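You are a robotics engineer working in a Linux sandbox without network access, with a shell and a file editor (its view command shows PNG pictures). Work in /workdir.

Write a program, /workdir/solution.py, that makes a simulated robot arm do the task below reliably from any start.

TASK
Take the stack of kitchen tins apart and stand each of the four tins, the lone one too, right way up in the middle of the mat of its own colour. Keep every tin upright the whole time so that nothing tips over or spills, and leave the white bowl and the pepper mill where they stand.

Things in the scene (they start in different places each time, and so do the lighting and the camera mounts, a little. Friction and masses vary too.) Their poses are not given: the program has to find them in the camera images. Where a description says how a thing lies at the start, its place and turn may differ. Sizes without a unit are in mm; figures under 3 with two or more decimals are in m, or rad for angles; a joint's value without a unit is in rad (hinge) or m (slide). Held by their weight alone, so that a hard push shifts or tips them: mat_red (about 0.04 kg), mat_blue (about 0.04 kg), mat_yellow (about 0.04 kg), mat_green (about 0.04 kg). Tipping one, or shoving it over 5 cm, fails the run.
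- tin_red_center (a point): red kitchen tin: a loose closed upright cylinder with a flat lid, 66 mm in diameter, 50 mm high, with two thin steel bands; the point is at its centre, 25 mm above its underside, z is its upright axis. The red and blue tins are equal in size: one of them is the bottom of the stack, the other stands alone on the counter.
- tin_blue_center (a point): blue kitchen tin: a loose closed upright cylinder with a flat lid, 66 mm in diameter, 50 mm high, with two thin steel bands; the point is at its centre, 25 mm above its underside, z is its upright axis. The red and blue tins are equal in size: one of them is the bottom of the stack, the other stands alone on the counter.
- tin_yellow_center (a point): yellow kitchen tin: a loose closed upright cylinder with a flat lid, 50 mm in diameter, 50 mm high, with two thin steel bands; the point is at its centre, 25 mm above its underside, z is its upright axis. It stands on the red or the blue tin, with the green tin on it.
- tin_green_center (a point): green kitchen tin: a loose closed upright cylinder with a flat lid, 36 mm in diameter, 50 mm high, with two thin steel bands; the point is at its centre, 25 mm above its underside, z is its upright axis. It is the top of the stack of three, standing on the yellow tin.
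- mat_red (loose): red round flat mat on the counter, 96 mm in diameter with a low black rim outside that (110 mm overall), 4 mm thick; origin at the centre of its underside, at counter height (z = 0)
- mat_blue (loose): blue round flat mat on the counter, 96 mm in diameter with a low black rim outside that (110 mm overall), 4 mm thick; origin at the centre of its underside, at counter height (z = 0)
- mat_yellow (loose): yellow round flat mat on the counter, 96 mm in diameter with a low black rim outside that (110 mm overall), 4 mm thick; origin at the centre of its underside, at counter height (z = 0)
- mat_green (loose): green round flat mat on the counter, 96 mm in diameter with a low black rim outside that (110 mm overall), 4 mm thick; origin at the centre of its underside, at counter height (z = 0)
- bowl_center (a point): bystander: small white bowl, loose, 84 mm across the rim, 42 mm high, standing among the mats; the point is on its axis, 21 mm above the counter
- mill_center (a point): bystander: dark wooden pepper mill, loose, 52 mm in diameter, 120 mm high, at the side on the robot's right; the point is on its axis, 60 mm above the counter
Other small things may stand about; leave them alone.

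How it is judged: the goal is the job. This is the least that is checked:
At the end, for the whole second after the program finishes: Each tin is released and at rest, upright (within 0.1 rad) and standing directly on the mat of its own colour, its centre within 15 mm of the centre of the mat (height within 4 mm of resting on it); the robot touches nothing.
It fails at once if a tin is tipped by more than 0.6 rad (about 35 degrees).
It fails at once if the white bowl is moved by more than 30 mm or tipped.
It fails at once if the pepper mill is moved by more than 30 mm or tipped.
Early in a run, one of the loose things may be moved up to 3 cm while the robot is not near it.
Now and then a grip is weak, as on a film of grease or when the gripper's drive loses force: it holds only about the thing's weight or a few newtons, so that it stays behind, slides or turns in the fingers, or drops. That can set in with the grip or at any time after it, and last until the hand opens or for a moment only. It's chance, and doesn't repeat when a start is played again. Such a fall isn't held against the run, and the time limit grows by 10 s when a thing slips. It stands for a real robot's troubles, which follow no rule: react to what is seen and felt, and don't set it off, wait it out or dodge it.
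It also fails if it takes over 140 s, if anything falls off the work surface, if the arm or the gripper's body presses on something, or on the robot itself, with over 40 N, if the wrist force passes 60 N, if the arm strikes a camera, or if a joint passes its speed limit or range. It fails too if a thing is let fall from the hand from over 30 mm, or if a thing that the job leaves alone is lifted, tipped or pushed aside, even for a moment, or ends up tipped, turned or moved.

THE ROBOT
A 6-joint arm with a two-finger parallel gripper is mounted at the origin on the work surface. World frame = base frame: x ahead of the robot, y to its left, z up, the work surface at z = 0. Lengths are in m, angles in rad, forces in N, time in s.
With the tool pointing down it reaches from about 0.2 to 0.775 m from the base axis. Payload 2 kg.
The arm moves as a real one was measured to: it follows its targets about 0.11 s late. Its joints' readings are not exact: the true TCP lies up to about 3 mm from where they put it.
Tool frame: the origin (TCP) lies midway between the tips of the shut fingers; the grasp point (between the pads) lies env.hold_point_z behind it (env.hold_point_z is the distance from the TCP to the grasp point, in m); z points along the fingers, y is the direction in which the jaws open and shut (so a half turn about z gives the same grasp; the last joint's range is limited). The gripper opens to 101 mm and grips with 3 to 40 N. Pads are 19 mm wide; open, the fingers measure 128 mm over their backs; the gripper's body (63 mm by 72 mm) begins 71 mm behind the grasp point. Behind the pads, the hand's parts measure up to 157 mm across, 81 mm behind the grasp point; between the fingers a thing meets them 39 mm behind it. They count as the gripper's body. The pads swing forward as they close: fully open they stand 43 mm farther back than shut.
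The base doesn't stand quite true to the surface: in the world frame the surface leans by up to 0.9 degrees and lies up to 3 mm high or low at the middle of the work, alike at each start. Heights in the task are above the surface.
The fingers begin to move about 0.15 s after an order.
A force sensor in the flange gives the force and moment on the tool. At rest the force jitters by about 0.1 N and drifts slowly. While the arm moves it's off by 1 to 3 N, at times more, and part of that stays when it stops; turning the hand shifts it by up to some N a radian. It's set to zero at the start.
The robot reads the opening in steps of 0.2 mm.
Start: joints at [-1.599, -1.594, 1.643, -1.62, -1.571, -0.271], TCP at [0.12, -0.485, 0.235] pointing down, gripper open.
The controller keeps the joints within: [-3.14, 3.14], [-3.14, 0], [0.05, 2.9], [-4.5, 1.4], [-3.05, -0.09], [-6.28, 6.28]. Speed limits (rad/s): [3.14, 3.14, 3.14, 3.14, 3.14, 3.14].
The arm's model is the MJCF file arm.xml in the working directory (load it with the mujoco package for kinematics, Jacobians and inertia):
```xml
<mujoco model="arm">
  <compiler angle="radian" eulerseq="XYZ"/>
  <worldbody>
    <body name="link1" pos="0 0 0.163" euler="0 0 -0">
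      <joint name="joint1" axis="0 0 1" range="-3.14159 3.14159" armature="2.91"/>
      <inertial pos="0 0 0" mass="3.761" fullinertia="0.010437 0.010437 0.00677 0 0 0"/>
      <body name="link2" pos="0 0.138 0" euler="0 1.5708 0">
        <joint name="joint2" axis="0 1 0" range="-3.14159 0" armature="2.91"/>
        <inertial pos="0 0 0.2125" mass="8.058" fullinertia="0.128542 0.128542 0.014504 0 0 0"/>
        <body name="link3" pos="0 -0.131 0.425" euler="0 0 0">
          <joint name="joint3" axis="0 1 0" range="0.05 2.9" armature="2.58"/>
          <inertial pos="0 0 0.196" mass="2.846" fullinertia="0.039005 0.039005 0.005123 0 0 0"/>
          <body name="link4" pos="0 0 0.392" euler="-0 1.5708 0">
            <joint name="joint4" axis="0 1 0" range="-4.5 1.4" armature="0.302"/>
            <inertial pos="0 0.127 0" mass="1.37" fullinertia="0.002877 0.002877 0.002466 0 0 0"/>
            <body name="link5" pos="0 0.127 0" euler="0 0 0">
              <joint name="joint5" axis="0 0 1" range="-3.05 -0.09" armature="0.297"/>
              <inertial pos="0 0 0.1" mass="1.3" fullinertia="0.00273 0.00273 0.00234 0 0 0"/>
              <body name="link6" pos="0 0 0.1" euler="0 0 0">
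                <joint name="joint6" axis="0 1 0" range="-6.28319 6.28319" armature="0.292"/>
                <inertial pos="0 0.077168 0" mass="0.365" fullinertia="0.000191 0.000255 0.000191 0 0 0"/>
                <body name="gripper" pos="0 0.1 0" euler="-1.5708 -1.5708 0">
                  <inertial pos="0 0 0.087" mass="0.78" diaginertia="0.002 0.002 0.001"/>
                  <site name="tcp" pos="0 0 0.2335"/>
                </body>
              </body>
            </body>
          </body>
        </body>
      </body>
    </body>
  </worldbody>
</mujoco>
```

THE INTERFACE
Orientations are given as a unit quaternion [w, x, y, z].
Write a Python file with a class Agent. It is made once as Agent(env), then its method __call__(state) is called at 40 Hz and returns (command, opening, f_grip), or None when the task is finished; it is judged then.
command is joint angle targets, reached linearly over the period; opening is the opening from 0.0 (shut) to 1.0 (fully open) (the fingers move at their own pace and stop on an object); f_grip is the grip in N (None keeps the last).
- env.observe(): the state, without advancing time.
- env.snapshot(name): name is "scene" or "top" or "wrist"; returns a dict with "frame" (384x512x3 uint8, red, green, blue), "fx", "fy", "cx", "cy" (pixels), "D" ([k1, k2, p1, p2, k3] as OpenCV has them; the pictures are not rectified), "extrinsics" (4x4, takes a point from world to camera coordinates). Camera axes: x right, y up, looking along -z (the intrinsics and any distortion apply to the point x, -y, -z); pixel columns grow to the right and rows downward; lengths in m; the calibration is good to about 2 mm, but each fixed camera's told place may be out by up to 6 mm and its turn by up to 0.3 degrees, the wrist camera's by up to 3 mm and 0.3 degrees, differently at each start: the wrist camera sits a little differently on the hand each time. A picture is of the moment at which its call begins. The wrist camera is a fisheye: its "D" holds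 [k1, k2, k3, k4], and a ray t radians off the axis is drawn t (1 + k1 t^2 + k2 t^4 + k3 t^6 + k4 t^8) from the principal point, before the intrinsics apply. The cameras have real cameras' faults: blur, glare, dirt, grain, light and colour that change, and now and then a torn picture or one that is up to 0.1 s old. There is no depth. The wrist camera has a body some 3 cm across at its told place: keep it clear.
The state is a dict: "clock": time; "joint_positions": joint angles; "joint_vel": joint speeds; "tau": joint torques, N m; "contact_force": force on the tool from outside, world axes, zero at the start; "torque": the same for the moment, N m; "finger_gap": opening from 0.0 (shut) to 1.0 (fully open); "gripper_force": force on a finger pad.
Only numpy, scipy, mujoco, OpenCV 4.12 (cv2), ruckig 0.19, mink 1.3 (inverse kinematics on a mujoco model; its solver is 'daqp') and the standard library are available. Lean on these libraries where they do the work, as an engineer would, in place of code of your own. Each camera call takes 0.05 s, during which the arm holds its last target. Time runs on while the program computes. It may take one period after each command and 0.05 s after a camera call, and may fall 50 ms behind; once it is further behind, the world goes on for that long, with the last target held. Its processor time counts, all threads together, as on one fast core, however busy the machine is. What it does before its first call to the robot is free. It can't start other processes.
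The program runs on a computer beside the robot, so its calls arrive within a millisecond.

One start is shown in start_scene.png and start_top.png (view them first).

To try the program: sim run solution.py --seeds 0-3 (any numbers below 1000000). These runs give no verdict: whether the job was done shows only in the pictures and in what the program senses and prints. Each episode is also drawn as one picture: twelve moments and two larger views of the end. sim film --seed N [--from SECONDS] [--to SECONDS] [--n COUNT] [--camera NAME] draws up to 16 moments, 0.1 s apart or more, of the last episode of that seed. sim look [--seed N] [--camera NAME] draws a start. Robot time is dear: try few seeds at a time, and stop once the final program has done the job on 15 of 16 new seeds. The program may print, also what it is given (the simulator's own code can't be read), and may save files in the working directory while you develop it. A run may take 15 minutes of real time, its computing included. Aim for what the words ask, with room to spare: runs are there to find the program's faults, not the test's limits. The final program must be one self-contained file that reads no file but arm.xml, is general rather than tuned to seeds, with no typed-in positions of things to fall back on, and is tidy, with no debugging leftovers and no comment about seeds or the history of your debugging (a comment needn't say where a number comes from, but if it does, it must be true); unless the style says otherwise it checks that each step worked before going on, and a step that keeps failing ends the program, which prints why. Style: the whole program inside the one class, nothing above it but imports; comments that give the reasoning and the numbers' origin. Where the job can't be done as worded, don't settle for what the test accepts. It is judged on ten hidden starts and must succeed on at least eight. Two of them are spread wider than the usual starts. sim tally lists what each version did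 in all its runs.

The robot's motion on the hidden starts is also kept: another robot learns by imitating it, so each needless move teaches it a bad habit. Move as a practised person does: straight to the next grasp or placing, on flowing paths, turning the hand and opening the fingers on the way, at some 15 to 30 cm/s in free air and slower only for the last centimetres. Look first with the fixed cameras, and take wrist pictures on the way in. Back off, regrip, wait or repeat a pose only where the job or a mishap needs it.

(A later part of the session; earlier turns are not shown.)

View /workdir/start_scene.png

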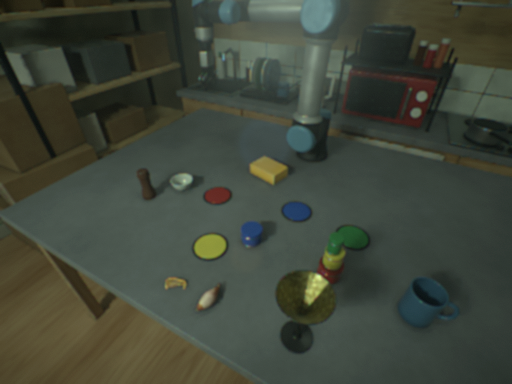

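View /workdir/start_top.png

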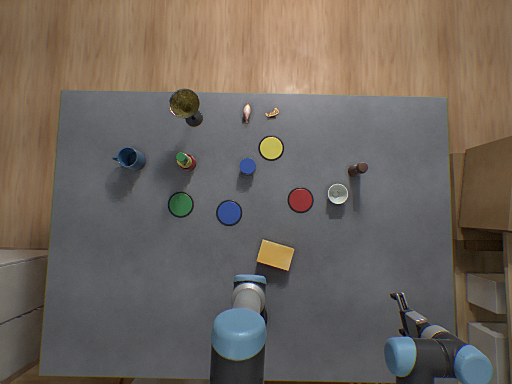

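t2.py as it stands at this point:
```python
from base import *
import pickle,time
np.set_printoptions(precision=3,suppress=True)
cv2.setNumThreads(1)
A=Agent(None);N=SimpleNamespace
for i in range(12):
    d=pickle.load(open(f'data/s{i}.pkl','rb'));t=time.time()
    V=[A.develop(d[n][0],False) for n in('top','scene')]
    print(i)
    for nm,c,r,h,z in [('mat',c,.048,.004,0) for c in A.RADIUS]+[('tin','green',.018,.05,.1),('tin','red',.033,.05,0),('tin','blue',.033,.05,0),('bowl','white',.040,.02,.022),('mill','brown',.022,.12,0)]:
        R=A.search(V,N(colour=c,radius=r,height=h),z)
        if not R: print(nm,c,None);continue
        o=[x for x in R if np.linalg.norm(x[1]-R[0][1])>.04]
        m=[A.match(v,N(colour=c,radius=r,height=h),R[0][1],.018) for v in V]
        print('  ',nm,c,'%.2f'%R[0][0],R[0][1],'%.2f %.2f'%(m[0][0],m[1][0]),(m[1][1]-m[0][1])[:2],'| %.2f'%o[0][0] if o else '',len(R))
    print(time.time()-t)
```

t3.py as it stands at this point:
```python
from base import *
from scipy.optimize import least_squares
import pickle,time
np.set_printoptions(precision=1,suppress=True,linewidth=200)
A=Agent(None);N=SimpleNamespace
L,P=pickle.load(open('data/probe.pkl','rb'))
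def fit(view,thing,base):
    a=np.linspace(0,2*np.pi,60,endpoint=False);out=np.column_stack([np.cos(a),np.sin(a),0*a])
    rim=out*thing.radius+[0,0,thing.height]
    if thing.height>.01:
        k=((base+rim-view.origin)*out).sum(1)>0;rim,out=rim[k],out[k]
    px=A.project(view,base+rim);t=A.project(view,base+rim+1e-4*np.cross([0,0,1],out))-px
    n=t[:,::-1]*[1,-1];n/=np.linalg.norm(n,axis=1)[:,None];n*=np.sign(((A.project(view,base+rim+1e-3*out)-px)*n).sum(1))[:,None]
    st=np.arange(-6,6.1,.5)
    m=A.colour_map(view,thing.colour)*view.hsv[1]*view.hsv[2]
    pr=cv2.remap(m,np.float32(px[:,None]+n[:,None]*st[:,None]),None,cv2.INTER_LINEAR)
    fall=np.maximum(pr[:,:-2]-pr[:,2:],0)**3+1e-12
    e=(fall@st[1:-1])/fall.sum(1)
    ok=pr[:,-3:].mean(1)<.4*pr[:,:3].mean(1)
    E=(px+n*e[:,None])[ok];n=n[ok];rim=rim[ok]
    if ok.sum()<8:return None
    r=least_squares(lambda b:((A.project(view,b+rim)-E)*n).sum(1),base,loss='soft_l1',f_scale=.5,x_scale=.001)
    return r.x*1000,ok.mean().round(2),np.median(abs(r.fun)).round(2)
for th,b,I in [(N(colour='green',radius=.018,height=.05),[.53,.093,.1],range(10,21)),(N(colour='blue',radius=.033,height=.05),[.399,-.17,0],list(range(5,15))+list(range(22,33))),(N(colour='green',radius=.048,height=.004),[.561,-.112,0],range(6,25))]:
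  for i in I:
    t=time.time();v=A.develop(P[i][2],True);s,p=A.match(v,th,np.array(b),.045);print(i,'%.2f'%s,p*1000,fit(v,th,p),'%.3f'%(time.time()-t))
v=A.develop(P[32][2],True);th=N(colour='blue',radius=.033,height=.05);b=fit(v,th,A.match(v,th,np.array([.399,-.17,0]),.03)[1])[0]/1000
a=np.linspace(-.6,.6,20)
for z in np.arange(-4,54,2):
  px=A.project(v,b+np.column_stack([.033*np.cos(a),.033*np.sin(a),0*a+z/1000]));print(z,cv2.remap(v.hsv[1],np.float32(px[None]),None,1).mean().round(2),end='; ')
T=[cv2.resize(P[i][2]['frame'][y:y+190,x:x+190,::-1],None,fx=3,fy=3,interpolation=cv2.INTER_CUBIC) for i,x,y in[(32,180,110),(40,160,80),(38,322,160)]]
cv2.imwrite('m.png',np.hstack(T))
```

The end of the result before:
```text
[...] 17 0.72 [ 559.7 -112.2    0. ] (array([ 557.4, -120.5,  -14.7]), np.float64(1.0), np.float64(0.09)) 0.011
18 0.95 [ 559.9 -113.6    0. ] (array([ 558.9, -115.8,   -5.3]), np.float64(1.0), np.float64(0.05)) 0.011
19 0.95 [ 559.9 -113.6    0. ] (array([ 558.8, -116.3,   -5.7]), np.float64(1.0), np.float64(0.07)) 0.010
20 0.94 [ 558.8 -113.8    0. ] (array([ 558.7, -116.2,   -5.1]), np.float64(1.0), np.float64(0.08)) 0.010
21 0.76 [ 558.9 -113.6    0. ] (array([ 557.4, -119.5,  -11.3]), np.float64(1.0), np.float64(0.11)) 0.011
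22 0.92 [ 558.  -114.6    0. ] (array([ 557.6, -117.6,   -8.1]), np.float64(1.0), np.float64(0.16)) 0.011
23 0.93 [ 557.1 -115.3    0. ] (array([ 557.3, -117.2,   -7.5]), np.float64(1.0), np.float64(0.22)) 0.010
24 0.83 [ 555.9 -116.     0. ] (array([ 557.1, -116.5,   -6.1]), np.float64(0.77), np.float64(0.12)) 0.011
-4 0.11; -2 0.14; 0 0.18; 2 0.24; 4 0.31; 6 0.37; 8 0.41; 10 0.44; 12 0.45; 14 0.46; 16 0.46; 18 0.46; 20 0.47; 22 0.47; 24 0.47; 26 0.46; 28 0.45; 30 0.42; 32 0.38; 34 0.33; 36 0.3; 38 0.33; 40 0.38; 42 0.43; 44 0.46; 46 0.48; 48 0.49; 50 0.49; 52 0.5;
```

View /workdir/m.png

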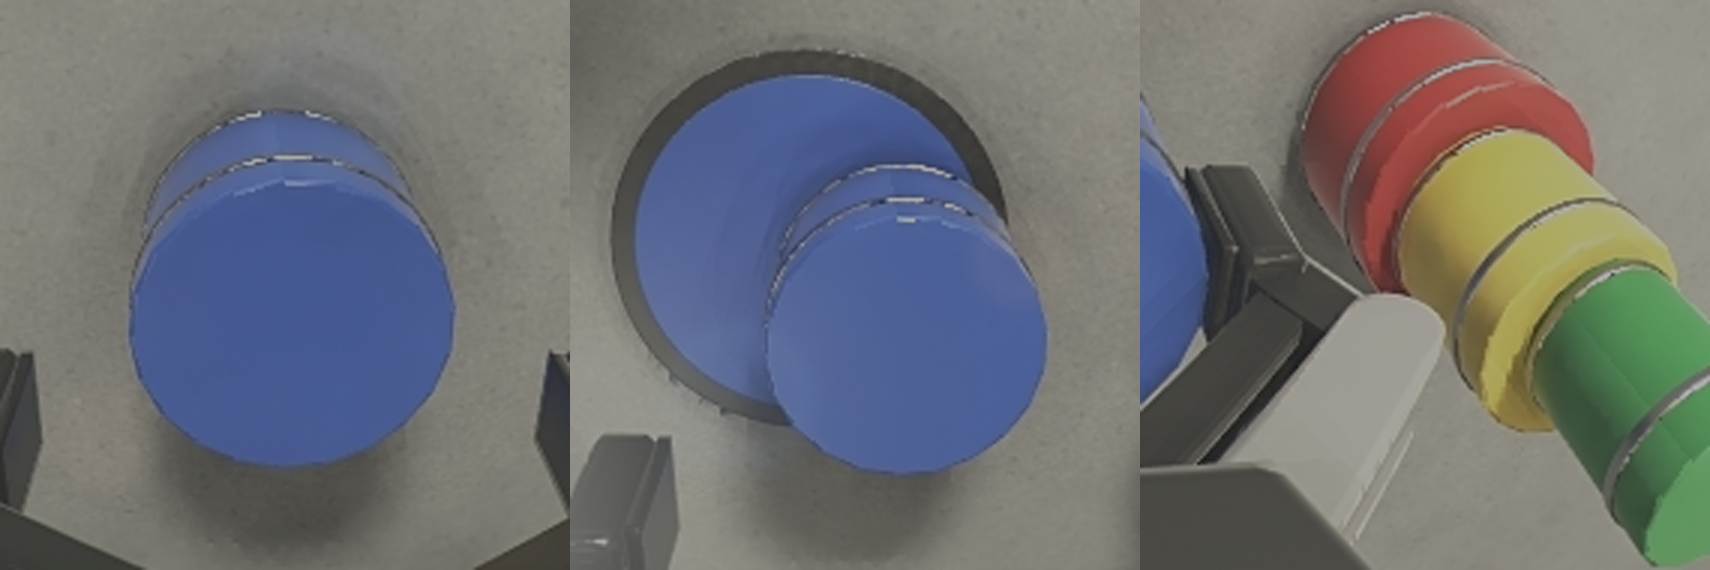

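```bash
cd /workdir; cat > solution.py <<'E'
from collections import deque
from types import SimpleNamespace

import cv2
import mink
import mujoco
import numpy as np
import ruckig


class Agent:
    """Unstacks the tins and stands each one on the mat of its colour.

    Every thing is modelled as an upright cylinder of known size and found by sliding its predicted
    outline over a colour map. The fixed cameras give the layout to about 1 cm; wrist pictures taken
    on the way in steer the end of each move. The hand always points straight down, which keeps the
    tins upright. The job is written as a generator that yields once per control period.
    Units are m, rad, s and N.
    """

    class GiveUp(Exception):
        """A step keeps failing; the message says which."""

    # Sizes from the task description.
    TIN_RADIUS = {"green": 0.018, "yellow": 0.025, "red": 0.033, "blue": 0.033}
    TIN_HEIGHT = 0.050
    MAT_RADIUS, MAT_HEIGHT = 0.048, 0.004
    FULL_GAP = 0.101
    PERIOD = 0.025

    # Read off the camera pictures: the heights of a tin's two steel bands, and each colour's hue after
    # balancing on the grey counter (degrees: centre, accepted fully within, not at all beyond).
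    BANDS = (0.002, 0.035)
    HUE = {"red": (359, 8, 14), "yellow": (50, 11, 19), "green": (130, 22, 36), "blue": (227, 11, 18),
           "brown": (17, 10, 18)}

    # The counter as z = a + b x + c y, fitted to four fingertip touches. It is alike at each start.
    COUNTER = (-0.0023, 0.0023, 0.0045)

    GRIP = 14.0         # several times a large tin's measured weight of some 2.3 N
    TIP_HEIGHT = 0.016  # fingertips above a tin's underside: the pads then hold it just above its middle
    PLAY = 0.012        # room beside each open pad, three times the wrist camera's worst error
    SPEED = 0.28        # in free air
    CREEP = 0.012       # at touch-down: contact rises by some 15 N/mm and the arm answers 0.11 s late
    ACCEL = 1.0         # a tenth of g, so that carrying adds little to the load on the grip
    TURN_RATE = 1.3     # leaves the last joint well under its limit while the base turns the other way
    SEEN = 0.4          # outline score of a sighting (true ones reach 0.6 to 0.95, an empty counter 0)
    BANDS_SEEN = 0.3    # the same for the steel bands
    ATTEMPTS = 5        # per tin

    def __init__(self, env):
        cv2.setNumThreads(1)
        model = mujoco.MjModel.from_xml_path("arm.xml")
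        self.measured = mink.Configuration(model)
        self.commanded = mink.Configuration(model)
        self.ik_task = mink.FrameTask("tcp", "site", position_cost=1.0, orientation_cost=0.3)
        self.ik_limits = [mink.ConfigurationLimit(model)]
        self.env = env
        self.state = env.observe()
        self.commanded.update(self.state["joint_positions"])
        self.target, axes = self.tool_pose()
        self.yaw = np.arctan2(axes[1, 0], axes[0, 0])
        self.gap = self.FULL_GAP
        self.lift_forces = deque(maxlen=10)
        self.mats, self.tins = {}, {}
        self.bystanders = []
        self.clutter = np.zeros((0, 4))  # columns to keep clear of: x, y, radius, top
        self.camera_errors = []          # measurements of the wrist camera's error along the jaws
        self.held = None
        self.job = self.do_job()

    def __call__(self, state):
        self.state = state
        self.lift_forces.append(state["contact_force"][2])
        try:
            next(self.job)
        except StopIteration:
            return None
        except self.GiveUp as reason:
            print(f"Stopped: {reason}.")
            return None
        return self.joint_targets(), self.gap / self.FULL_GAP, self.GRIP

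    # ------------------------------------------------------------------ the job

    def do_job(self):
        self.survey()
        yield from self.deliver(self.tins["green"])
        yield from self.deliver(self.tins["yellow"])

        def empty_travel(order):
            return (self.apart(self.target, self.tins[order[0]].base)
                    + self.apart(self.mats[order[0]].base, self.tins[order[1]].base))

        for colour in min(("red", "blue"), ("blue", "red"), key=empty_travel):
            yield from self.deliver(self.tins[colour])
        # Draw the fingers up clear of the last lid.
        yield from self.follow(self.timed(np.linspace(self.target, self.target + [0, 0, 0.06], 40), self.yaw))
        print("All four tins stand on their mats.")

    def deliver(self, tin):
        """Brings one tin to its mat; after a mishap, finds it again and carries on from there."""
        mat = self.mats[tin.colour]
        for _ in range(self.ATTEMPTS):
            trouble = (yield from self.pick(tin)) or (yield from self.place(tin, mat))
            if not trouble:
                return
            print(f"At {self.state['clock']:.1f} s the {tin.colour} tin {trouble}; looking for it again.")
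            yield from self.find_again(tin, mat)
            if self.centred(tin, mat):
                return
        raise self.GiveUp(f"{self.ATTEMPTS} attempts on the {tin.colour} tin failed; in the last it {trouble}")

    def pick(self, tin):
        """Grasps a tin. Returns what went wrong, or None."""
        width = 2 * tin.radius
        opening = width + 2 * self.PLAY
        goal = tin.base + [0, 0, self.grasp_height(tin)]
        path = self.plan(goal, self.choose_yaw(goal, opening, tin), opening)
        if (yield from self.follow(path, aim=tin)) != "arrived":
            return "could not be approached where it was expected"
        # Order only 10 mm less than the width: fingers that miss then don't swing down onto anything.
        self.gap = width - 0.010
        yield
        self.review_layout()
        # The fingers start after 0.15 s and close within 0.25 s more; wait until they have stopped.
        gaps = deque(maxlen=3)
        for _ in range(40):
            yield
            gaps.append(self.finger_gap())
            if len(gaps) == 3 and np.ptp(gaps) < 0.0005 and gaps[-1] < opening - 0.004:
                break
        if abs(gaps[-1] - width) > 0.003:
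            yield from self.release(tin)
            return "was not gripped across its width"
        self.held = tin
        return None

    def place(self, tin, mat):
        """Carries the held tin to its mat, sets it down by feel and lets go. Returns what went wrong, or None."""
        goal = mat.base + [0, 0, mat.height + self.grasp_height(tin)]
        yaw = self.choose_yaw(goal, 2 * (tin.radius + self.PLAY), tin)
        outcome = yield from self.follow(self.plan(goal, yaw), aim=mat)
        yield from self.release(tin)
        if outcome == "slipped":
            return "slipped from the fingers"
        view = self.wrist_view()
        score, base = self.match_bands(view, tin, 0.02)
        if score > self.BANDS_SEEN:
            tin.base = base
        elif outcome != "touched":
            return "was neither felt nor seen to stand"
        self.sight(view, mat, covers=[tin])
        return None if self.centred(tin, mat) else "did not come to stand in the middle of its mat"

    def release(self, tin):
        """Opens the fingers and waits until they are off the tin, 1 s at most."""
        self.held = None
        self.gap = 2 * (tin.radius + self.PLAY)
        for _ in range(40):
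            yield
            if self.finger_gap() > 2 * tin.radius + 0.004:
                return

    def centred(self, tin, mat):
        """Two thirds of the 15 mm allowed, the rest being kept for measuring error."""
        return self.apart(tin.base, mat.base) < 0.010 and abs(tin.base[2] - mat.base[2] - mat.height) < 0.008

    def find_again(self, tin, mat):
        """Looks down on the place where a tin was last known, from higher up if that shows nothing."""
        others = [t for t in self.tins.values() if t is not tin]
        last = tin.base.copy()
        floor = self.support_height(last, others, margin=tin.radius)
        for rise, reach in ((0.10, 0.09), (0.18, 0.18)):
            tin.base = np.append(last[:2], floor)
            yield from self.follow(self.plan(tin.base + [0, 0, rise], self.yaw, self.gap))
            for _ in range(8):  # lets the arm catch up, so that even a late picture is a true one
                yield
            view = self.wrist_view()
            self.sight(view, mat, covers=others)
            # The tin may stand on the counter, a mat or another tin. A height is believed only if it puts
            # the tin over such a support; the bands tell the tin from a mat of the same colour.
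            found = []
            counter = self.counter_height(last)
            for z in [counter, counter + mat.height] + [t.base[2] + t.height for t in others
                                                        if self.apart(t.base, last) < reach]:
                for matcher in (self.match_outline, self.match_bands):
                    tin.base = np.append(last[:2], z)
                    tin.base = matcher(view, tin, reach)[1]
                    if abs(self.support_height(tin.base, others) - z) < 0.003:
                        found.append((self.sight_tin(view, tin, 0.003)[0], tin.base))
            score, tin.base = max(found, key=lambda f: f[0], default=(0, last))
            if score > self.SEEN:
                self.sight(view, mat, covers=self.tins.values())
                return
        raise self.GiveUp(f"the {tin.colour} tin is not to be seen standing upright near where it was lost")

    # ------------------------------------------------------------------ the layout

    @staticmethod
    def apart(a, b):
        return np.hypot(a[0] - b[0], a[1] - b[1])

    def counter_height(self, point):
        return self.COUNTER[0] + self.COUNTER[1] * point[0] + self.COUNTER[2] * point[1]

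    def support_height(self, point, tins, margin=0.0):
        """Height of the highest of the counter, the mats and the given tins under a point."""
        return max([self.counter_height(point)] + [t.base[2] + t.height for t in [*self.mats.values(), *tins]
                                                   if self.apart(t.base, point) < t.radius + margin])

    @staticmethod
    def cylinder(colour, radius, height, base=None):
        """A thing; base is the centre of its underside."""
        return SimpleNamespace(colour=colour, radius=radius, height=height, base=base)

    def survey(self):
        """Finds everything with the fixed cameras; a torn or glaring picture earns another look."""
        for _ in range(4):
            views = self.fixed_views()
            missing = self.find_mats(views) or self.find_tins(views)
            if not missing:
                self.find_obstacles(views)
                return
        raise self.GiveUp(f"the fixed cameras do not show {missing}")

    def find_mats(self, views):
        for colour in self.TIN_RADIUS:
            mat = self.mats[colour] = self.cylinder(colour, self.MAT_RADIUS, self.MAT_HEIGHT)
            score, mat.base = self.search(views, mat)[0]
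            if score < self.SEEN:
                return f"the {colour} mat"
        return None

    def find_tins(self, views):
        self.tins = {c: self.cylinder(c, r, self.TIN_HEIGHT) for c, r in self.TIN_RADIUS.items()}
        green, yellow = self.tins["green"], self.tins["yellow"]
        storey = np.array([0, 0, self.TIN_HEIGHT])

        # The stack is green over yellow. Asking for both tells it from the edge of the green mat.
        stacks = []
        for score, green.base in self.search(views, green, lift=2 * self.TIN_HEIGHT):
            yellow.base = green.base - storey
            stacks.append((score + self.match_fixed(views, yellow, covers=[green])[0], green.base))
        score, green.base = max(stacks, key=lambda s: s[0])
        if score < self.SEEN:
            return "the stack"
        yellow.base = green.base - storey
        foot = yellow.base - storey

        # One large tin is under the stack and the other alone: take the pairing that fits better.
        alone, under = {}, {}
        for colour in ("red", "blue"):
            tin = self.tins[colour]
            alone[colour] = self.search(views, tin, avoid=[yellow, self.mats[colour]])[0]
            tin.base = foot
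            under[colour] = self.match_fixed(views, tin, covers=[green, yellow])[0]
        lone = max(alone, key=lambda c: alone[c][0] - under[c])
        score, self.tins[lone].base = alone[lone]
        return "the lone tin" if score < self.SEEN else None

    def find_obstacles(self, views):
        """Finds the bowl and the mill by their outlines, and any other thing by its visual hull."""
        known = [*self.mats.values(), *self.tins.values()]
        # Neither is a true cylinder, so they score about half of what a tin does.
        for name, thing in (("bowl", self.cylinder("white", 0.042, 0.042)),
                            ("pepper mill", self.cylinder("brown", 0.026, 0.120))):
            score, thing.base = self.search(views, thing, avoid=known)[0]
            if score > self.SEEN / 2:
                self.bystanders.append(thing)
            else:
                print(f"The {name} was not recognised; it is kept clear of like any unknown thing.")

        # Strongly coloured or very dark pixels are not counter; shadows stay above 0.4 of its brightness.
        top, scene = views
        masks = [cv2.morphologyEx(np.uint8((v.saturation > 0.22) | (v.value < 0.4)), cv2.MORPH_OPEN, self.disc(2))
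                 for v in views]
        explained = np.zeros_like(masks[0])
        for thing in known + self.bystanders:
            cv2.fillConvexPoly(explained, np.int32(self.outline(top, thing)), 1)
        pixels = 3 * np.argwhere((masks[0] > cv2.dilate(explained, self.disc(5)))[::3, ::3])[:, ::-1]
        if len(pixels) == 0:
            return
        # A point on such a pixel's ray is occupied if the scene camera, too, sees something there.
        points = np.vstack([self.back_project(top, pixels, z) for z in np.arange(0.02, 0.28, 0.02)])
        radial = np.hypot(points[:, 0], points[:, 1])
        points = points[(points[:, 0] > 0.2) & (radial < 0.9) & (np.abs(points[:, 1]) < 0.65)]
        if len(points) == 0:
            return
        hits = cv2.remap(cv2.dilate(masks[1], self.disc(2)), np.float32(self.project(scene, points))[None], None,
                         cv2.INTER_NEAREST)[0]
        tops = {(round(x / 0.015), round(y / 0.015)): z for x, y, z in points[hits > 0]}  # the last is the highest
        self.clutter = np.reshape([(0.015 * i, 0.015 * j, 0.01, z + 0.01) for (i, j), z in tops.items()], (-1, 4))

    def review_layout(self):
        """While the fingers close, checks with the fixed cameras whether something has been moved."""
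        views = self.fixed_views()
        for thing in [*self.bystanders, *self.tins.values(), *self.mats.values()]:
            # Things under the hand are hidden, and a tin on its mat has no outline of its own.
            paired = (thing.colour in self.tins
                      and self.apart(self.tins[thing.colour].base, self.mats[thing.colour].base) < 0.09)
            if paired or self.apart(thing.base, self.target) < 0.06:
                continue
            score, base = self.match_fixed(views, thing, reach=0.04)
            if score > self.SEEN and self.apart(base, thing.base) > 0.015:  # more than the cameras' error
                if thing.colour not in self.tins:  # no wrist picture will confirm it, so avoid both places
                    self.clutter = np.vstack([self.clutter, self.column(thing)])
                thing.base = base

    # ------------------------------------------------------------------ seeing

    def fixed_views(self):
        return [self.take_view("top", cv2), self.take_view("scene", cv2)]

    def wrist_view(self):
        self.state = self.env.observe()
        view = self.take_view("wrist", cv2.fisheye)
        view.tcp, view.axes = self.tool_pose()
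        view.error = np.median(self.camera_errors) if self.camera_errors else 0.0
        view.origin = view.origin - view.error * view.axes[:, 1]
        # The hand hides part of the picture: its body, and on each side a pad and the links behind it.
        half, back = self.finger_gap() / 2, self.swing(self.finger_gap())
        parts = [[(x, y, z) for x in (-0.032, 0.032) for y in (-0.036, 0.036) for z in (-0.086, -0.13)]]
        for side in (-1, 1):
            parts.append([(x, side * (half + y), -back - z) for x in (-0.01, 0.01) for y in (0, 0.014)
                          for z in (0, 0.045)])
            parts.append([(x, side * y, z) for x in (-0.015, 0.015) for y, z in
                          ((half, -back - 0.04), (half + 0.028, -back - 0.05), (0.03, -0.11), (0, -0.095))])
        view.hidden = [self.hull(view, view.tcp + np.array(part) @ view.axes.T) for part in parts]
        return view

    def take_view(self, name, lens):
        """A picture, balanced so that the counter is grey and of brightness 1, with its camera in OpenCV's axes."""
        shot = self.env.snapshot(name)
        pose = np.diag([1.0, -1.0, -1.0]) @ np.asarray(shot["extrinsics"])[:3]
        rgb = cv2.GaussianBlur(np.float32(shot["frame"]), (0, 0), 0.9)  # evens out the grain
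        # The middle of every camera's picture is mostly counter; its greyer part is the reference.
        sample = rgb[60:300:5, 100:420:5].reshape(-1, 3) + 1
        sample = sample[np.argsort(np.ptp(sample, axis=1) / sample.max(axis=1))[:len(sample) * 3 // 4]]
        rgb = cv2.transform(rgb, np.diag(1 / np.median(sample, axis=0)))
        hue, saturation, value = cv2.split(cv2.cvtColor(rgb, cv2.COLOR_RGB2HSV))
        return SimpleNamespace(
            hue=hue, saturation=saturation, value=value, maps={}, hidden=[], lens=lens, rotation=pose[:, :3],
            origin=-pose[:, :3].T @ pose[:, 3], distortion=np.asarray(shot["D"], float),
            intrinsics=np.array([[shot["fx"], 0, shot["cx"]], [0, shot["fy"], shot["cy"]], [0, 0, 1.0]]))

    @staticmethod
    def project(view, points):
        local = ((np.reshape(points, (-1, 3)) - view.origin) @ view.rotation.T)[:, None]
        local[..., 2] = np.maximum(local[..., 2], 1e-3)
        return view.lens.projectPoints(local, np.zeros(3), np.zeros(3), view.intrinsics, view.distortion)[0][:, 0]

    @staticmethod
    def back_project(view, pixels, z):
        pixels = np.ascontiguousarray(pixels, float).reshape(-1, 1, 2)
        flat = view.lens.undistortPoints(pixels, view.intrinsics, view.distortion)[:, 0]
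        rays = np.column_stack([flat, np.ones(len(flat))]) @ view.rotation
        return view.origin + rays * (z - view.origin[2]) / rays[:, 2:]

    @staticmethod
    def disc(radius):
        return cv2.getStructuringElement(cv2.MORPH_ELLIPSE, (2 * radius + 1, 2 * radius + 1))

    @staticmethod
    def ring(thing, height, angles):
        return thing.base + np.column_stack([thing.radius * np.cos(angles), thing.radius * np.sin(angles),
                                             np.full(len(angles), height)])

    def hull(self, view, points):
        return cv2.convexHull(np.float32(self.project(view, points)))[:, 0]

    def outline(self, view, thing):
        angles = np.linspace(0, 2 * np.pi, 32, endpoint=False)
        return self.hull(view, np.vstack([self.ring(thing, 0, angles), self.ring(thing, thing.height, angles)]))

    def colour_map(self, view, colour):
        """How surely each pixel has the colour, from 0 to 1."""
        if colour in view.maps:
            return view.maps[colour]
        if colour == "white":  # colourless, and brighter than the counter around it
            grey = np.uint8(np.clip(80 * view.value, 1, 255))
            sure = np.clip((np.float32(grey) / cv2.medianBlur(grey, 51) - 1.04) / 0.12, 0, 1) * (view.saturation < 0.25)
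        else:  # the counter's saturation stays under 0.1; paint keeps about 0.3 even in glare
            centre, full, none = self.HUE[colour]
            off = 180 - np.abs(np.abs(view.hue - centre) - 180)
            sure = np.clip((none - off) / (none - full), 0, 1) * np.clip((view.saturation - 0.1) / 0.18, 0, 1)
            if colour == "brown":  # in dim light the mill has no hue to speak of, but is far darker than the counter
                sure = np.maximum(sure, np.clip((0.65 - view.value) / 0.2, 0, 1) * (off < 90))
        view.maps[colour] = sure
        return sure

    def slide_template(self, view, thing, picture, template, corner, reach):
        """Best score of a template within reach of its predicted place, and the thing's base there."""
        middle = thing.base + [0, 0, thing.height / 2]
        span = int(np.ceil(reach * view.intrinsics[0, 0] / np.linalg.norm(middle - view.origin)))
        crop = np.float32([[1, 0, span - corner[0]], [0, 1, span - corner[1]]])
        size = (template.shape[1] + 2 * span, template.shape[0] + 2 * span)
        scores = cv2.matchTemplate(cv2.warpAffine(picture, crop, size, flags=cv2.INTER_NEAREST),
                                   np.float32(template), cv2.TM_CCORR)
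        column, row = cv2.minMaxLoc(cv2.GaussianBlur(scores, (0, 0), 1.0))[3]  # the middle of a flat peak
        found = self.back_project(view, self.project(view, middle) + [column - span, row - span], middle[2])[0]
        return float(scores[row, column]), thing.base + found - middle

    def match_outline(self, view, thing, reach, covers=()):
        """Scores the share of the thing's colour inside its outline less that in an 8 mm border around it."""
        outline = self.outline(view, thing)
        border = max(2, int(0.008 * view.intrinsics[0, 0] / np.linalg.norm(thing.base - view.origin)))
        corner = np.floor(outline.min(axis=0)) - border - 1
        width, height = np.int32(outline.max(axis=0) - corner) + border + 3
        inside, visible = np.zeros((height, width), np.uint8), np.ones((height, width), np.uint8)
        cv2.fillConvexPoly(inside, np.int32(16 * (outline - corner)), 1, shift=4)
        for polygon in view.hidden + [self.outline(view, cover) for cover in covers]:
            cv2.fillConvexPoly(visible, np.int32(16 * (polygon - corner)), 0, shift=4)
        around = cv2.dilate(inside, self.disc(border)) - inside
        if any((part * visible).sum() <= 0.1 * part.sum() for part in (inside, around)):
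            return 0.0, thing.base
        inside, around = inside * visible, around * visible
        template = inside / inside.sum() - around / around.sum()
        return self.slide_template(view, thing, self.colour_map(view, thing.colour), template, corner, reach)

    def match_bands(self, view, tin, reach):
        """Scores the near side of a tin's steel bands: thin grey arcs in the paint, seen even against its own mat."""
        key = (tin.colour, "bands")
        if key not in view.maps:
            paint = self.colour_map(view, tin.colour) * view.saturation
            unbroken = cv2.morphologyEx(paint, cv2.MORPH_CLOSE, np.ones((9, 9), np.uint8))
            view.maps[key] = np.clip((unbroken - paint) / np.maximum(0.35 * unbroken, 0.08), 0, 1)
        towards = view.origin - tin.base
        angles = np.arctan2(towards[1], towards[0]) + np.linspace(-1.0, 1.0, 20)
        arcs = np.array([self.project(view, self.ring(tin, height, angles)) for height in self.BANDS])
        corner = np.floor(arcs.min(axis=(0, 1))) - 8
        width, height = np.int32(arcs.max(axis=(0, 1)) - corner) + 9
        lines = cv2.polylines(np.zeros((height, width), np.uint8), np.int32(16 * (arcs - corner)), False, 1, shift=4)
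        beside = cv2.dilate(lines, self.disc(7)) - cv2.dilate(lines, self.disc(3))  # cancels the grain's share
        template = lines / lines.sum() - beside / beside.sum()
        return self.slide_template(view, tin, view.maps[key], template, corner, reach)

    def match_fixed(self, views, thing, reach=0.018, covers=()):
        """Matches in both fixed cameras, which disagree by up to some 18 mm; the top one places things better."""
        scores, bases = zip(*(self.match_outline(view, thing, reach, covers) for view in views))
        weights = np.maximum(scores, 0.01) ** 2 * [3, 1]
        return np.mean(scores), np.average(bases, axis=0, weights=weights)

    def search(self, views, thing, lift=0.0, avoid=()):
        """Tries a thing, standing lift above the counter, on each patch of its colour in reach; best first."""
        results = [(0.0, np.zeros(3))]
        for view in views:
            sigma = 0.45 * thing.radius * view.intrinsics[0, 0]  # half its radius in pixels from 1.1 m away
            smooth = cv2.GaussianBlur(self.colour_map(view, thing.colour), (0, 0), sigma)
            for pixel in np.argwhere((smooth > 0.2) & (smooth == cv2.dilate(smooth, np.ones((9, 9))))):
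                base = self.back_project(view, pixel[::-1], lift + thing.height / 2)[0]
                base[2] = self.counter_height(base) + lift
                if base[0] > 0.15 and 0.2 < np.hypot(base[0], base[1]) < 0.88:
                    trial = self.cylinder(thing.colour, thing.radius, thing.height, base)
                    score, base = self.match_fixed(views, trial)
                    if all(self.apart(base, other.base) > other.radius + thing.radius / 2 for other in avoid):
                        results.append((score, base))
        return sorted(results, key=lambda result: -result[0])

    def sight_tin(self, view, tin, reach):
        """Finds a tin in a wrist picture: by its bands where it overlaps its own mat, else by its outline."""
        mat = self.mats[tin.colour]
        if self.apart(tin.base, mat.base) < mat.radius + tin.radius:
            score, base = self.match_bands(view, tin, reach)
            return score * self.SEEN / self.BANDS_SEEN, base
        return self.match_outline(view, tin, reach)

    def sight(self, view, thing, covers=()):
        """Corrects a tin's or mat's place from a wrist picture. Returns by how much, or None if it isn't seen."""
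        reach = 0.045  # it may have been moved by 3 cm, on top of the fixed cameras' error
        if thing is self.tins[thing.colour]:
            score, base = self.sight_tin(view, thing, reach)
        else:
            score, base = self.match_outline(view, thing, reach, covers)
        if score < self.SEEN:
            return None
        shift, thing.base = self.apart(base, thing.base), base
        return shift

    def measure_sag(self, view):
        """How far the held tin has slid down the pads, or None if its bands aren't seen.

        The tin lies in the plane of the fingers, so the ray to it gives its height there. It also lies
        midway between them, so any sideways offset is the camera's own error, which is noted.
        """
        tin = self.held
        score, base = self.match_bands(view, tin, 0.018)
        if score < self.BANDS_SEEN:
            return None
        ray = base + [0, 0, tin.height / 2] - view.origin
        ahead, sideways = view.axes[:, 0], view.axes[:, 1]
        middle = view.origin + ray * ((view.tcp - view.origin) @ ahead) / (ray @ ahead)
        self.camera_errors.append(np.clip(view.error + (middle - view.tcp) @ sideways, -0.005, 0.005))
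        return view.tcp[2] - self.grasp_height(tin) + tin.height / 2 - middle[2]

    # ------------------------------------------------------------------ the hand and its room

    def tool_pose(self):
        self.measured.update(self.state["joint_positions"])
        pose = self.measured.get_transform_frame_to_world("tcp", "site").as_matrix()
        return pose[:3, 3].copy(), pose[:3, :3]

    def joint_targets(self):
        """Inverse kinematics for the target point and yaw, with the tool pointing down."""
        cos, sin = np.cos(self.yaw), np.sin(self.yaw)
        down = mink.SO3.from_matrix(np.array([[cos, sin, 0], [sin, -cos, 0], [0, 0, -1.0]]))
        self.ik_task.set_target(mink.SE3.from_rotation_and_translation(down, self.target))
        for _ in range(2):
            step = mink.solve_ik(self.commanded, [self.ik_task], 1.0, "daqp", damping=1e-6, limits=self.ik_limits)
            self.commanded.integrate_inplace(step, 1.0)
        return self.commanded.q.copy()

    def finger_gap(self):
        return self.state["finger_gap"] * self.FULL_GAP

    @staticmethod
    def swing(gap):
        """How far the fingertips stand behind the TCP.

        A 55 mm link set 3.2 mm out gives the stated 43 mm at full opening, and agrees within 0.5 mm
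        with touches on the counter at four other openings.
        """
        return 0.0549 - np.sqrt(0.055 ** 2 - (0.0032 + gap / 2) ** 2)

    def grasp_height(self, tin):
        """Height of the TCP above the underside of a tin that it holds."""
        return self.TIP_HEIGHT - self.swing(2 * tin.radius)

    @staticmethod
    def column(thing):
        return [thing.base[0], thing.base[1], thing.radius, thing.base[2] + thing.height]

    def room(self, points, yaws, gap, ignore):
        """For each hand part, pose and obstacle: the level distance, and the TCP height that passes over it."""
        things = [tin for tin in self.tins.values() if tin is not ignore] + self.bystanders
        x, y, radius, top = np.vstack([[self.column(thing) for thing in things], self.clutter]).T
        # Boxes about the tool axis, from the robot's description and the camera's told place:
        # centre in x, half length in x, half width in y, rounding, underside above the TCP.
        parts = [(0, 0.011, gap / 2 + 0.014, 0, self.swing(gap)),          # fingers
                 (0, 0.018, gap / 2 + 0.028, 0, self.swing(gap) + 0.035),  # knuckles
                 (0, 0.032, 0.036, 0, 0.086),                              # body
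                 (0.055, 0.055, 0.030, 0, 0.150),                          # camera
                 (0, 0, 0, 0.06, 0.200)]                                   # wrist
        if self.held:
            parts.append((0, 0, 0, self.held.radius, -self.grasp_height(self.held)))
        dx, dy = x - points[:, :1], y - points[:, 1:2]
        cos, sin = np.cos(yaws)[:, None], np.sin(yaws)[:, None]
        along, across = dx * cos + dy * sin, np.abs(dx * sin - dy * cos)
        distance = [np.hypot(np.maximum(np.abs(along - centre) - length, 0), np.maximum(across - width, 0))
                    - rounding - radius for centre, length, width, rounding, _ in parts]
        return np.array(distance), np.array([top - part[4] for part in parts])[:, None]

    def choose_yaw(self, goal, gap, tin):
        """Tins are round, so any yaw grips: take the least turn that leaves the hand 4 cm of room."""
        bearing = np.arctan2(goal[1], goal[0])
        unturned = self.yaw + bearing - np.arctan2(self.target[1], self.target[0])  # the last joint stays put
        yaws = unturned + np.linspace(-1.8, 1.8, 37)
        distance, passing = self.room(goal[None], yaws, gap, tin)
        # Heights are known far better than places, so room overhead counts double.
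        clearance = np.maximum(distance, 2 * (goal[2] - passing)).min(axis=(0, 2))
        # A centimetre of room is worth half a radian; a slight pull keeps the last joint near mid-range.
        cost = 50 * np.maximum(0.04 - clearance, 0) + np.abs(yaws - unturned) ** 2 / 2 + (yaws - bearing) ** 2 / 20
        return yaws[np.argmin(cost)]

    # ------------------------------------------------------------------ moving

    def plan(self, goal, yaw, opening=None):
        """The lowest arch to the goal: straight up, across over whatever is in the way, and straight down.

        A low arch is short, and a tin that slips from it has the best chance of landing upright.
        With an empty hand, opening is the finger gap to take up on the way.
        """
        start = self.target
        span = max(self.apart(start, goal), 1e-4)
        bend = min(0.07 / span, 0.5)  # the share of the way across that each rounded corner takes
        t = np.linspace(0, 1, 30)
        across = np.concatenate([bend * t ** 2, np.linspace(bend, 1 - bend, 60)[1:-1], 1 - bend * (1 - t) ** 2])
        points = start + across[:, None] * (goal - start)
        yaws = self.yaw + (yaw - self.yaw) * across ** 2 * (3 - 2 * across)

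        # The floor: the TCP height that clears, by 6 mm, the mats and all that comes within 2 cm of the hand.
        gaps = [2 * self.held.radius] if self.held else [self.gap, opening]
        floor = np.full(len(across), self.counter_height(goal) + self.MAT_HEIGHT
                        + (self.grasp_height(self.held) if self.held else 0))
        for gap in gaps:
            distance, passing = self.room(points, yaws, gap, self.held)
            floor = np.maximum(floor, np.where(distance < 0.02, passing, 0).max(axis=(0, 2)))
        floor += 0.006
        # A tin goes up 28 mm first, so that fingers that lose it have all but left it before they move aside.
        leave = max(start[2] + (0.028 if self.held else 0), floor[across * span < 0.015].max())
        enter = max(goal[2] + (0.015 if self.held else 0), floor[(1 - across) * span < 0.015].max())

        # The corners are quadratic Bezier curves, so the height is linear in the two corner heights.
        fade_in = np.concatenate([(1 - t) ** 2, np.zeros(len(across) - len(t))])
        fade_out = fade_in[::-1]
        weights = np.array([1 - across - fade_in, across - fade_out])
        # Each corner lies at least 25 mm over the floor at its end, so that it can be taken at speed.
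        lowest = np.maximum([leave, enter], floor[[0, -1]] + 0.025) + (0.02 if self.held else 0)
        raises = np.stack(np.meshgrid(*[np.arange(0, 0.3, 0.008)] * 2), axis=-1).reshape(-1, 2)
        heights = (lowest + raises) @ weights + leave * fade_in + enter * fade_out
        wanted = floor + np.minimum(0.022, 0.6 * span * np.minimum(across, 1 - across))
        shortfall = np.maximum(wanted - heights, 0).max(axis=1)
        points[:, 2] = heights[np.argmin(100 * shortfall + np.linalg.norm(raises, axis=1))]

        # With a tin the path runs on 6 mm past the goal, since it is the touch that ends it.
        end = goal - [0, 0, 0.006 if self.held else 0]
        path = self.timed(np.vstack([np.linspace(start, points[0], 30), points, np.linspace(points[-1], end, 60)]),
                          np.pad(yaws, (30, 60), mode="edge"))
        path.opening = opening
        path.free = leave - start[2]                # from here on the hand is clear of where it started
        path.gate = path.length - (enter - end[2])  # from here on it has to be on target
        # Slow down over the last centimetres; a tin creeps from 2.5 mm above where the touch is expected.
        remaining = path.length - path.travel
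        if self.held:
            path.speeds = np.minimum(path.speeds, self.CREEP + 8 * np.maximum(remaining - 0.0085, 0))
        else:
            path.speeds = np.minimum(path.speeds, 0.07 + 2.5 * remaining)
        return path

    def timed(self, points, yaws):
        """A path through the points, with the speed at each from which all bends and the end can be made."""
        poses = np.column_stack([points, np.broadcast_to(yaws, len(points))])
        poses = poses[np.append(True, np.linalg.norm(np.diff(points, axis=0), axis=1) > 1e-9)]
        moves = np.diff(poses, axis=0)
        steps = np.linalg.norm(moves[:, :3], axis=1)
        bends = np.linalg.norm(np.diff(moves[:, :3] / steps[:, None], axis=0), axis=1) * 2 / (steps[1:] + steps[:-1])
        speeds = np.append(np.minimum(self.SPEED, self.TURN_RATE * steps / (np.abs(moves[:, 3]) + 1e-12)), 0)
        speeds[1:-1] = np.minimum(speeds[1:-1], np.sqrt(1.5 * self.ACCEL / (bends + 1e-9)))
        for i in reversed(range(len(steps))):
            speeds[i] = min(speeds[i], np.sqrt(speeds[i + 1] ** 2 + 2 * self.ACCEL * steps[i]))
        travel = np.append(0, np.cumsum(steps))
        return SimpleNamespace(poses=poses, speeds=speeds, travel=travel, length=travel[-1], gate=travel[-1],
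                               free=0.0, opening=None)

    def follow(self, path, aim=None):
        """Runs a path, steering its end onto the thing aimed at and minding the grip and the force.

        Returns "arrived", "touched" (met something on the way down), "slipped" (the held tin is gone)
        or "unseen" (the tin aimed at is not there).
        """
        run = SimpleNamespace(travel=0.0, speed=0.0, stop=path.gate if aim else path.length, sag=0.0, pictures=0,
                              sure=aim is None, planned=aim.base.copy() if aim else None,
                              steering=ruckig.Ruckig(3, self.PERIOD), shift=ruckig.InputParameter(3),
                              shifted=ruckig.OutputParameter(3))
        run.shift.max_velocity, run.shift.max_acceleration = [0.15] * 3, [self.ACCEL] * 3
        run.shift.max_jerk = [20.0] * 3
        next_picture = 0.0
        while run.travel < path.length:
            if self.held:
                if self.finger_gap() < 2 * self.held.radius - 0.005:
                    yield from self.brake(path, run)
                    return "slipped"
                self.held.base = self.tool_pose()[0] - [0, 0, self.grasp_height(self.held) + run.sag]
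            if run.travel > max(path.gate - 0.03, path.free + 0.02) and self.feels_contact(run.speed):
                self.target = self.tool_pose()[0]  # takes back the lead that the command has on the arm
                return "touched"
            if run.sure and np.allclose(run.shift.current_position, run.shift.target_position, rtol=0, atol=0.004):
                run.stop = path.length

            # Pictures start 11 cm before the gate: near enough to be exact, early enough to steer without a halt.
            if not run.sure and run.travel >= max(path.gate - 0.11, path.free) and self.state["clock"] >= next_picture:
                # The target stands still for the two periods of a camera call. A double step before and
                # after it spreads that pause so evenly that the arm's own lag smooths it away.
                self.advance(path, run, 2)
                yield
                self.steer(run, aim)
                next_picture = self.state["clock"] + 0.25
                if not run.sure and run.pictures >= 8:
                    if not self.held:
                        yield from self.brake(path, run)
                        return "unseen"
                    run.sure = True  # the tin has to be set down somewhere; its place is checked afterwards
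                self.advance(path, run, 2)
            else:
                self.advance(path, run, 1)
            yield
        return "arrived"

    def advance(self, path, run, periods):
        for _ in range(periods):
            allowed = np.interp(run.travel + run.speed * self.PERIOD / 2, path.travel, path.speeds)
            run.speed = min(run.speed + self.ACCEL * self.PERIOD, max(allowed, self.CREEP),
                            np.sqrt(2 * self.ACCEL * (run.stop - run.travel)))
            run.travel = min(run.travel + run.speed * self.PERIOD, run.stop)
            run.steering.update(run.shift, run.shifted)
            run.shifted.pass_to_input(run.shift)
        *point, self.yaw = (np.interp(run.travel, path.travel, values) for values in path.poses.T)
        self.target = np.add(point, run.shift.current_position)
        # Fingers may open at once, but close only when they are clear of the tin just set down.
        if path.opening and run.travel >= path.free:
            self.gap = path.opening

    def brake(self, path, run):
        run.stop = min(run.stop, run.travel + run.speed ** 2 / (2 * self.ACCEL))
        while run.travel < run.stop:
            self.advance(path, run, 1)
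            yield

    def steer(self, run, aim):
        """Takes a wrist picture and shifts the rest of the path to where it shows the thing aimed at."""
        view = self.wrist_view()
        if self.held:
            self.held.base = view.tcp - [0, 0, self.grasp_height(self.held) + run.sag]
            sag = self.measure_sag(view)
            if sag is not None:
                run.seen_sag = sag
        shift = self.sight(view, aim, covers=self.tins.values())
        # A single picture may be torn or late, so it takes two in a row that agree.
        run.sure = run.pictures > 0 and shift is not None and shift < 0.004
        run.pictures += 1
        run.shift.target_position = np.round(aim.base - run.planned, 5).tolist()

    def feels_contact(self, speed):
        """True on a jump in the upward force; the sensor wanders by 1 N when creeping and 3 N at speed."""
        return self.lift_forces[-1] - np.median(self.lift_forces) > (2.5 if speed < 2 * self.CREEP else 6.0)
E
cat > t4.py <<'E'
from solution import *
import pickle,time,sys
np.set_printoptions(precision=3,suppress=True)
class Env:
    def __init__(s,d): s.d=d
    def observe(s): return s.d['st']
    def snapshot(s,n): return s.d[n][0]
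T=[]
for i in range(12):
    d=pickle.load(open(f'data/s{i}.pkl','rb'));A=Agent(Env(d));t=time.time();A.survey();t1=time.time();A.review_layout();t2=time.time()
    g=A.tins['green'].base+[0,0,.012];p=A.plan(g,A.choose_yaw(g,.06,A.tins['green']),.06);t3=time.time()
    V=A.fixed_views();v=V[0]
    print(i,'%.3f %.3f %.3f'%(t1-t,t2-t1,t3-t2),len(A.clutter),A.clutter[:,3].max(),p.poses[:,2].max(),[[round(r[0],2) for r in A.search(V,b,avoid=[*A.mats.values(),*A.tins.values()])[:4]] for b in A.bystanders].__repr__().replace('np.float64',''))
    im=cv2.resize(d['top'][0]['frame'][...,::-1],None,fx=1.6,fy=1.6)
    for th in [*A.mats.values(),*A.tins.values(),*A.bystanders]: cv2.polylines(im,[np.int32(A.outline(v,th)*1.6+.8)],True,(255,0,255))
    for x,y,r,z in A.clutter: cv2.circle(im,tuple(np.int32(A.project(v,[x,y,0])[0]*1.6).tolist()),2,(0,255-int(z*900),int(z*900)),-1)
    T.append(im[112:480,144:672])
cv2.imwrite('m.png',np.vstack([np.hstack(T[i:i+3]) for i in range(0,12,3)]))
L,P=pickle.load(open('data/probe.pkl','rb'))
d=pickle.load(open(f'data/s2.pkl','rb'));A=Agent(Env(d));A.survey()
for i,c in [(15,'green'),(19,'green'),(26,'blue'),(30,'blue'),(32,'blue'),(33,'blue')]:
    d['st']=P[i][1];d['wrist']=[P[i][2]];v=A.wrist_view();print(i,A.match_outline(v,A.tins[c],.04),A.match_bands(v,A.tins[c],.04))
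for i in range(34,41):
    d['st']=P[i][1];d['wrist']=[P[i][2]];v=A.wrist_view();t=A.tins['blue']
    if i<40:t.base=v.tcp-[0.004,0,.0105]
    print(i,t.base,A.match_outline(v,A.mats['blue'],.045,[t]),A.match_bands(v,t,.04))
E
python t4.py
```

View /workdir/m.png

```text
0 0.371 0.052 0.010 195 0.27 0.2349828324101251 [[(0.45), (0.37), (0.14), (0.14)], [(0.56), (0.36), (0.21), (0.2)]]
1 0.420 0.057 0.009 211 0.27000000000000013 0.23498873061010783 [[(0.6), (0.57), (0.16), (0.15)], [(0.31), (0.3), (0.3), (0.29)]]
2 0.252 0.051 0.007 128 0.27 0.23498873061010786 [[(0.74), (0.74), (0.14), (0.14)], [(0.55), (0.55), (0.26), (0.21)]]
3 0.346 0.052 0.009 205 0.27 0.3046914614543382 [[(0.47), (0.46), (0.1), (0.09)], [(0.6), (0.58), (0.3), (0.27)]]
4 0.288 0.052 0.007 136 0.27 0.23498873061010783 [[(0.54), (0.54), (0.12), (0.11)], [(0.58), (0.46), (0.4), (0.32)]]
5 0.291 0.055 0.010 207 0.27000000000000013 0.2349899306221779 [[(0.45), (0.45), (0.14), (0.14)], [(0.49), (0.24), (0.23), (0.22)]]
6 0.422 0.050 0.010 220 0.27000000000000013 0.23498873065873585 [[(0.6), (0.58), (0.14), (0.14)], [(0.59), (0.54), (0.27), (0.21)]]
7 0.272 0.046 0.009 218 0.27000000000000013 0.24630368413798953 [[(0.6), (0.48), (0.12), (0.06)], [(0.62), (0.34), (0.29), (0.21)]]
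8 0.260 0.045 0.009 214 0.27000000000000013 0.2349946288603041 [[(0.28), (0.27), (0.21), (0.2)], [(0.64), (0.56), (0.28), (0.24)]]
9 0.404 0.052 0.009 185 0.27000000000000013 0.2908181079805261 [[(0.43), (0.39), (0.14), (0.14)], [(0.52), (0.45), (0.32), (0.26)]]
10 0.303 0.054 0.009 196 0.27 0.23498295017905577 [[(0.57), (0.57), (0.13), (0.13)], [(0.57), (0.52), (0.26), (0.24)]]
11 0.311 0.044 0.007 162 0.27 0.23499582892100176 [[(0.42), (0.42), (0.14), (0.1)], [(0.35), (0.34), (0.26), (0.18)]]
15 (0.7842631340026855, array([0.526, 0.088, 0.099])) (0.18020756542682648, array([0.52 , 0.089, 0.099]))
19 (0.8082541227340698, array([0.526, 0.088, 0.099])) (0.386106014251709, array([0.526, 0.088, 0.099]))
26 (0.9515566825866699, array([ 0.394, -0.172, -0.002])) (0.15560045838356018, array([ 0.394, -0.172, -0.002]))
30 (0.9553455710411072, array([ 0.394, -0.172, -0.002])) (0.3065417408943176, array([ 0.392, -0.171, -0.002]))
32 (0.9558099508285522, array([ 0.394, -0.172, -0.002])) (0.3827245831489563, array([ 0.392, -0.172, -0.002]))
33 (0.9632807970046997, array([ 0.392, -0.171, -0.002])) (0.48961639404296875, array([ 0.392, -0.17 , -0.002]))
34 [ 0.395 -0.17   0.049] (0.0, array([ 0.618,  0.312, -0.   ])) (0.4888668656349182, array([ 0.392, -0.17 ,  0.049]))
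35 [0.42  0.239 0.049] (0.5498387217521667, array([ 0.544,  0.233, -0.   ])) (0.4814879894256592, array([0.418, 0.239, 0.049]))
36 [0.464 0.228 0.05 ] (0.8238003253936768, array([ 0.55 ,  0.232, -0.   ])) (0.47341328859329224, array([0.461, 0.228, 0.05 ]))
37 [0.52  0.213 0.049] (0.8889636993408203, array([ 0.553,  0.231, -0.   ])) (0.7627508640289307, array([0.518, 0.213, 0.049]))
38 [0.543 0.207 0.049] (0.8825841546058655, array([ 0.552,  0.232, -0.   ])) (0.7531006336212158, array([0.54 , 0.206, 0.049]))
39 [0.543 0.207 0.002] (0.8080188035964966, array([ 0.552,  0.231, -0.   ])) (0.7760449647903442, array([0.54 , 0.207, 0.002]))
40 [0.543 0.207 0.002] (0.8104815483093262, array([ 0.552,  0.232, -0.   ])) (0.5534272789955139, array([0.541, 0.207, 0.002]))
```

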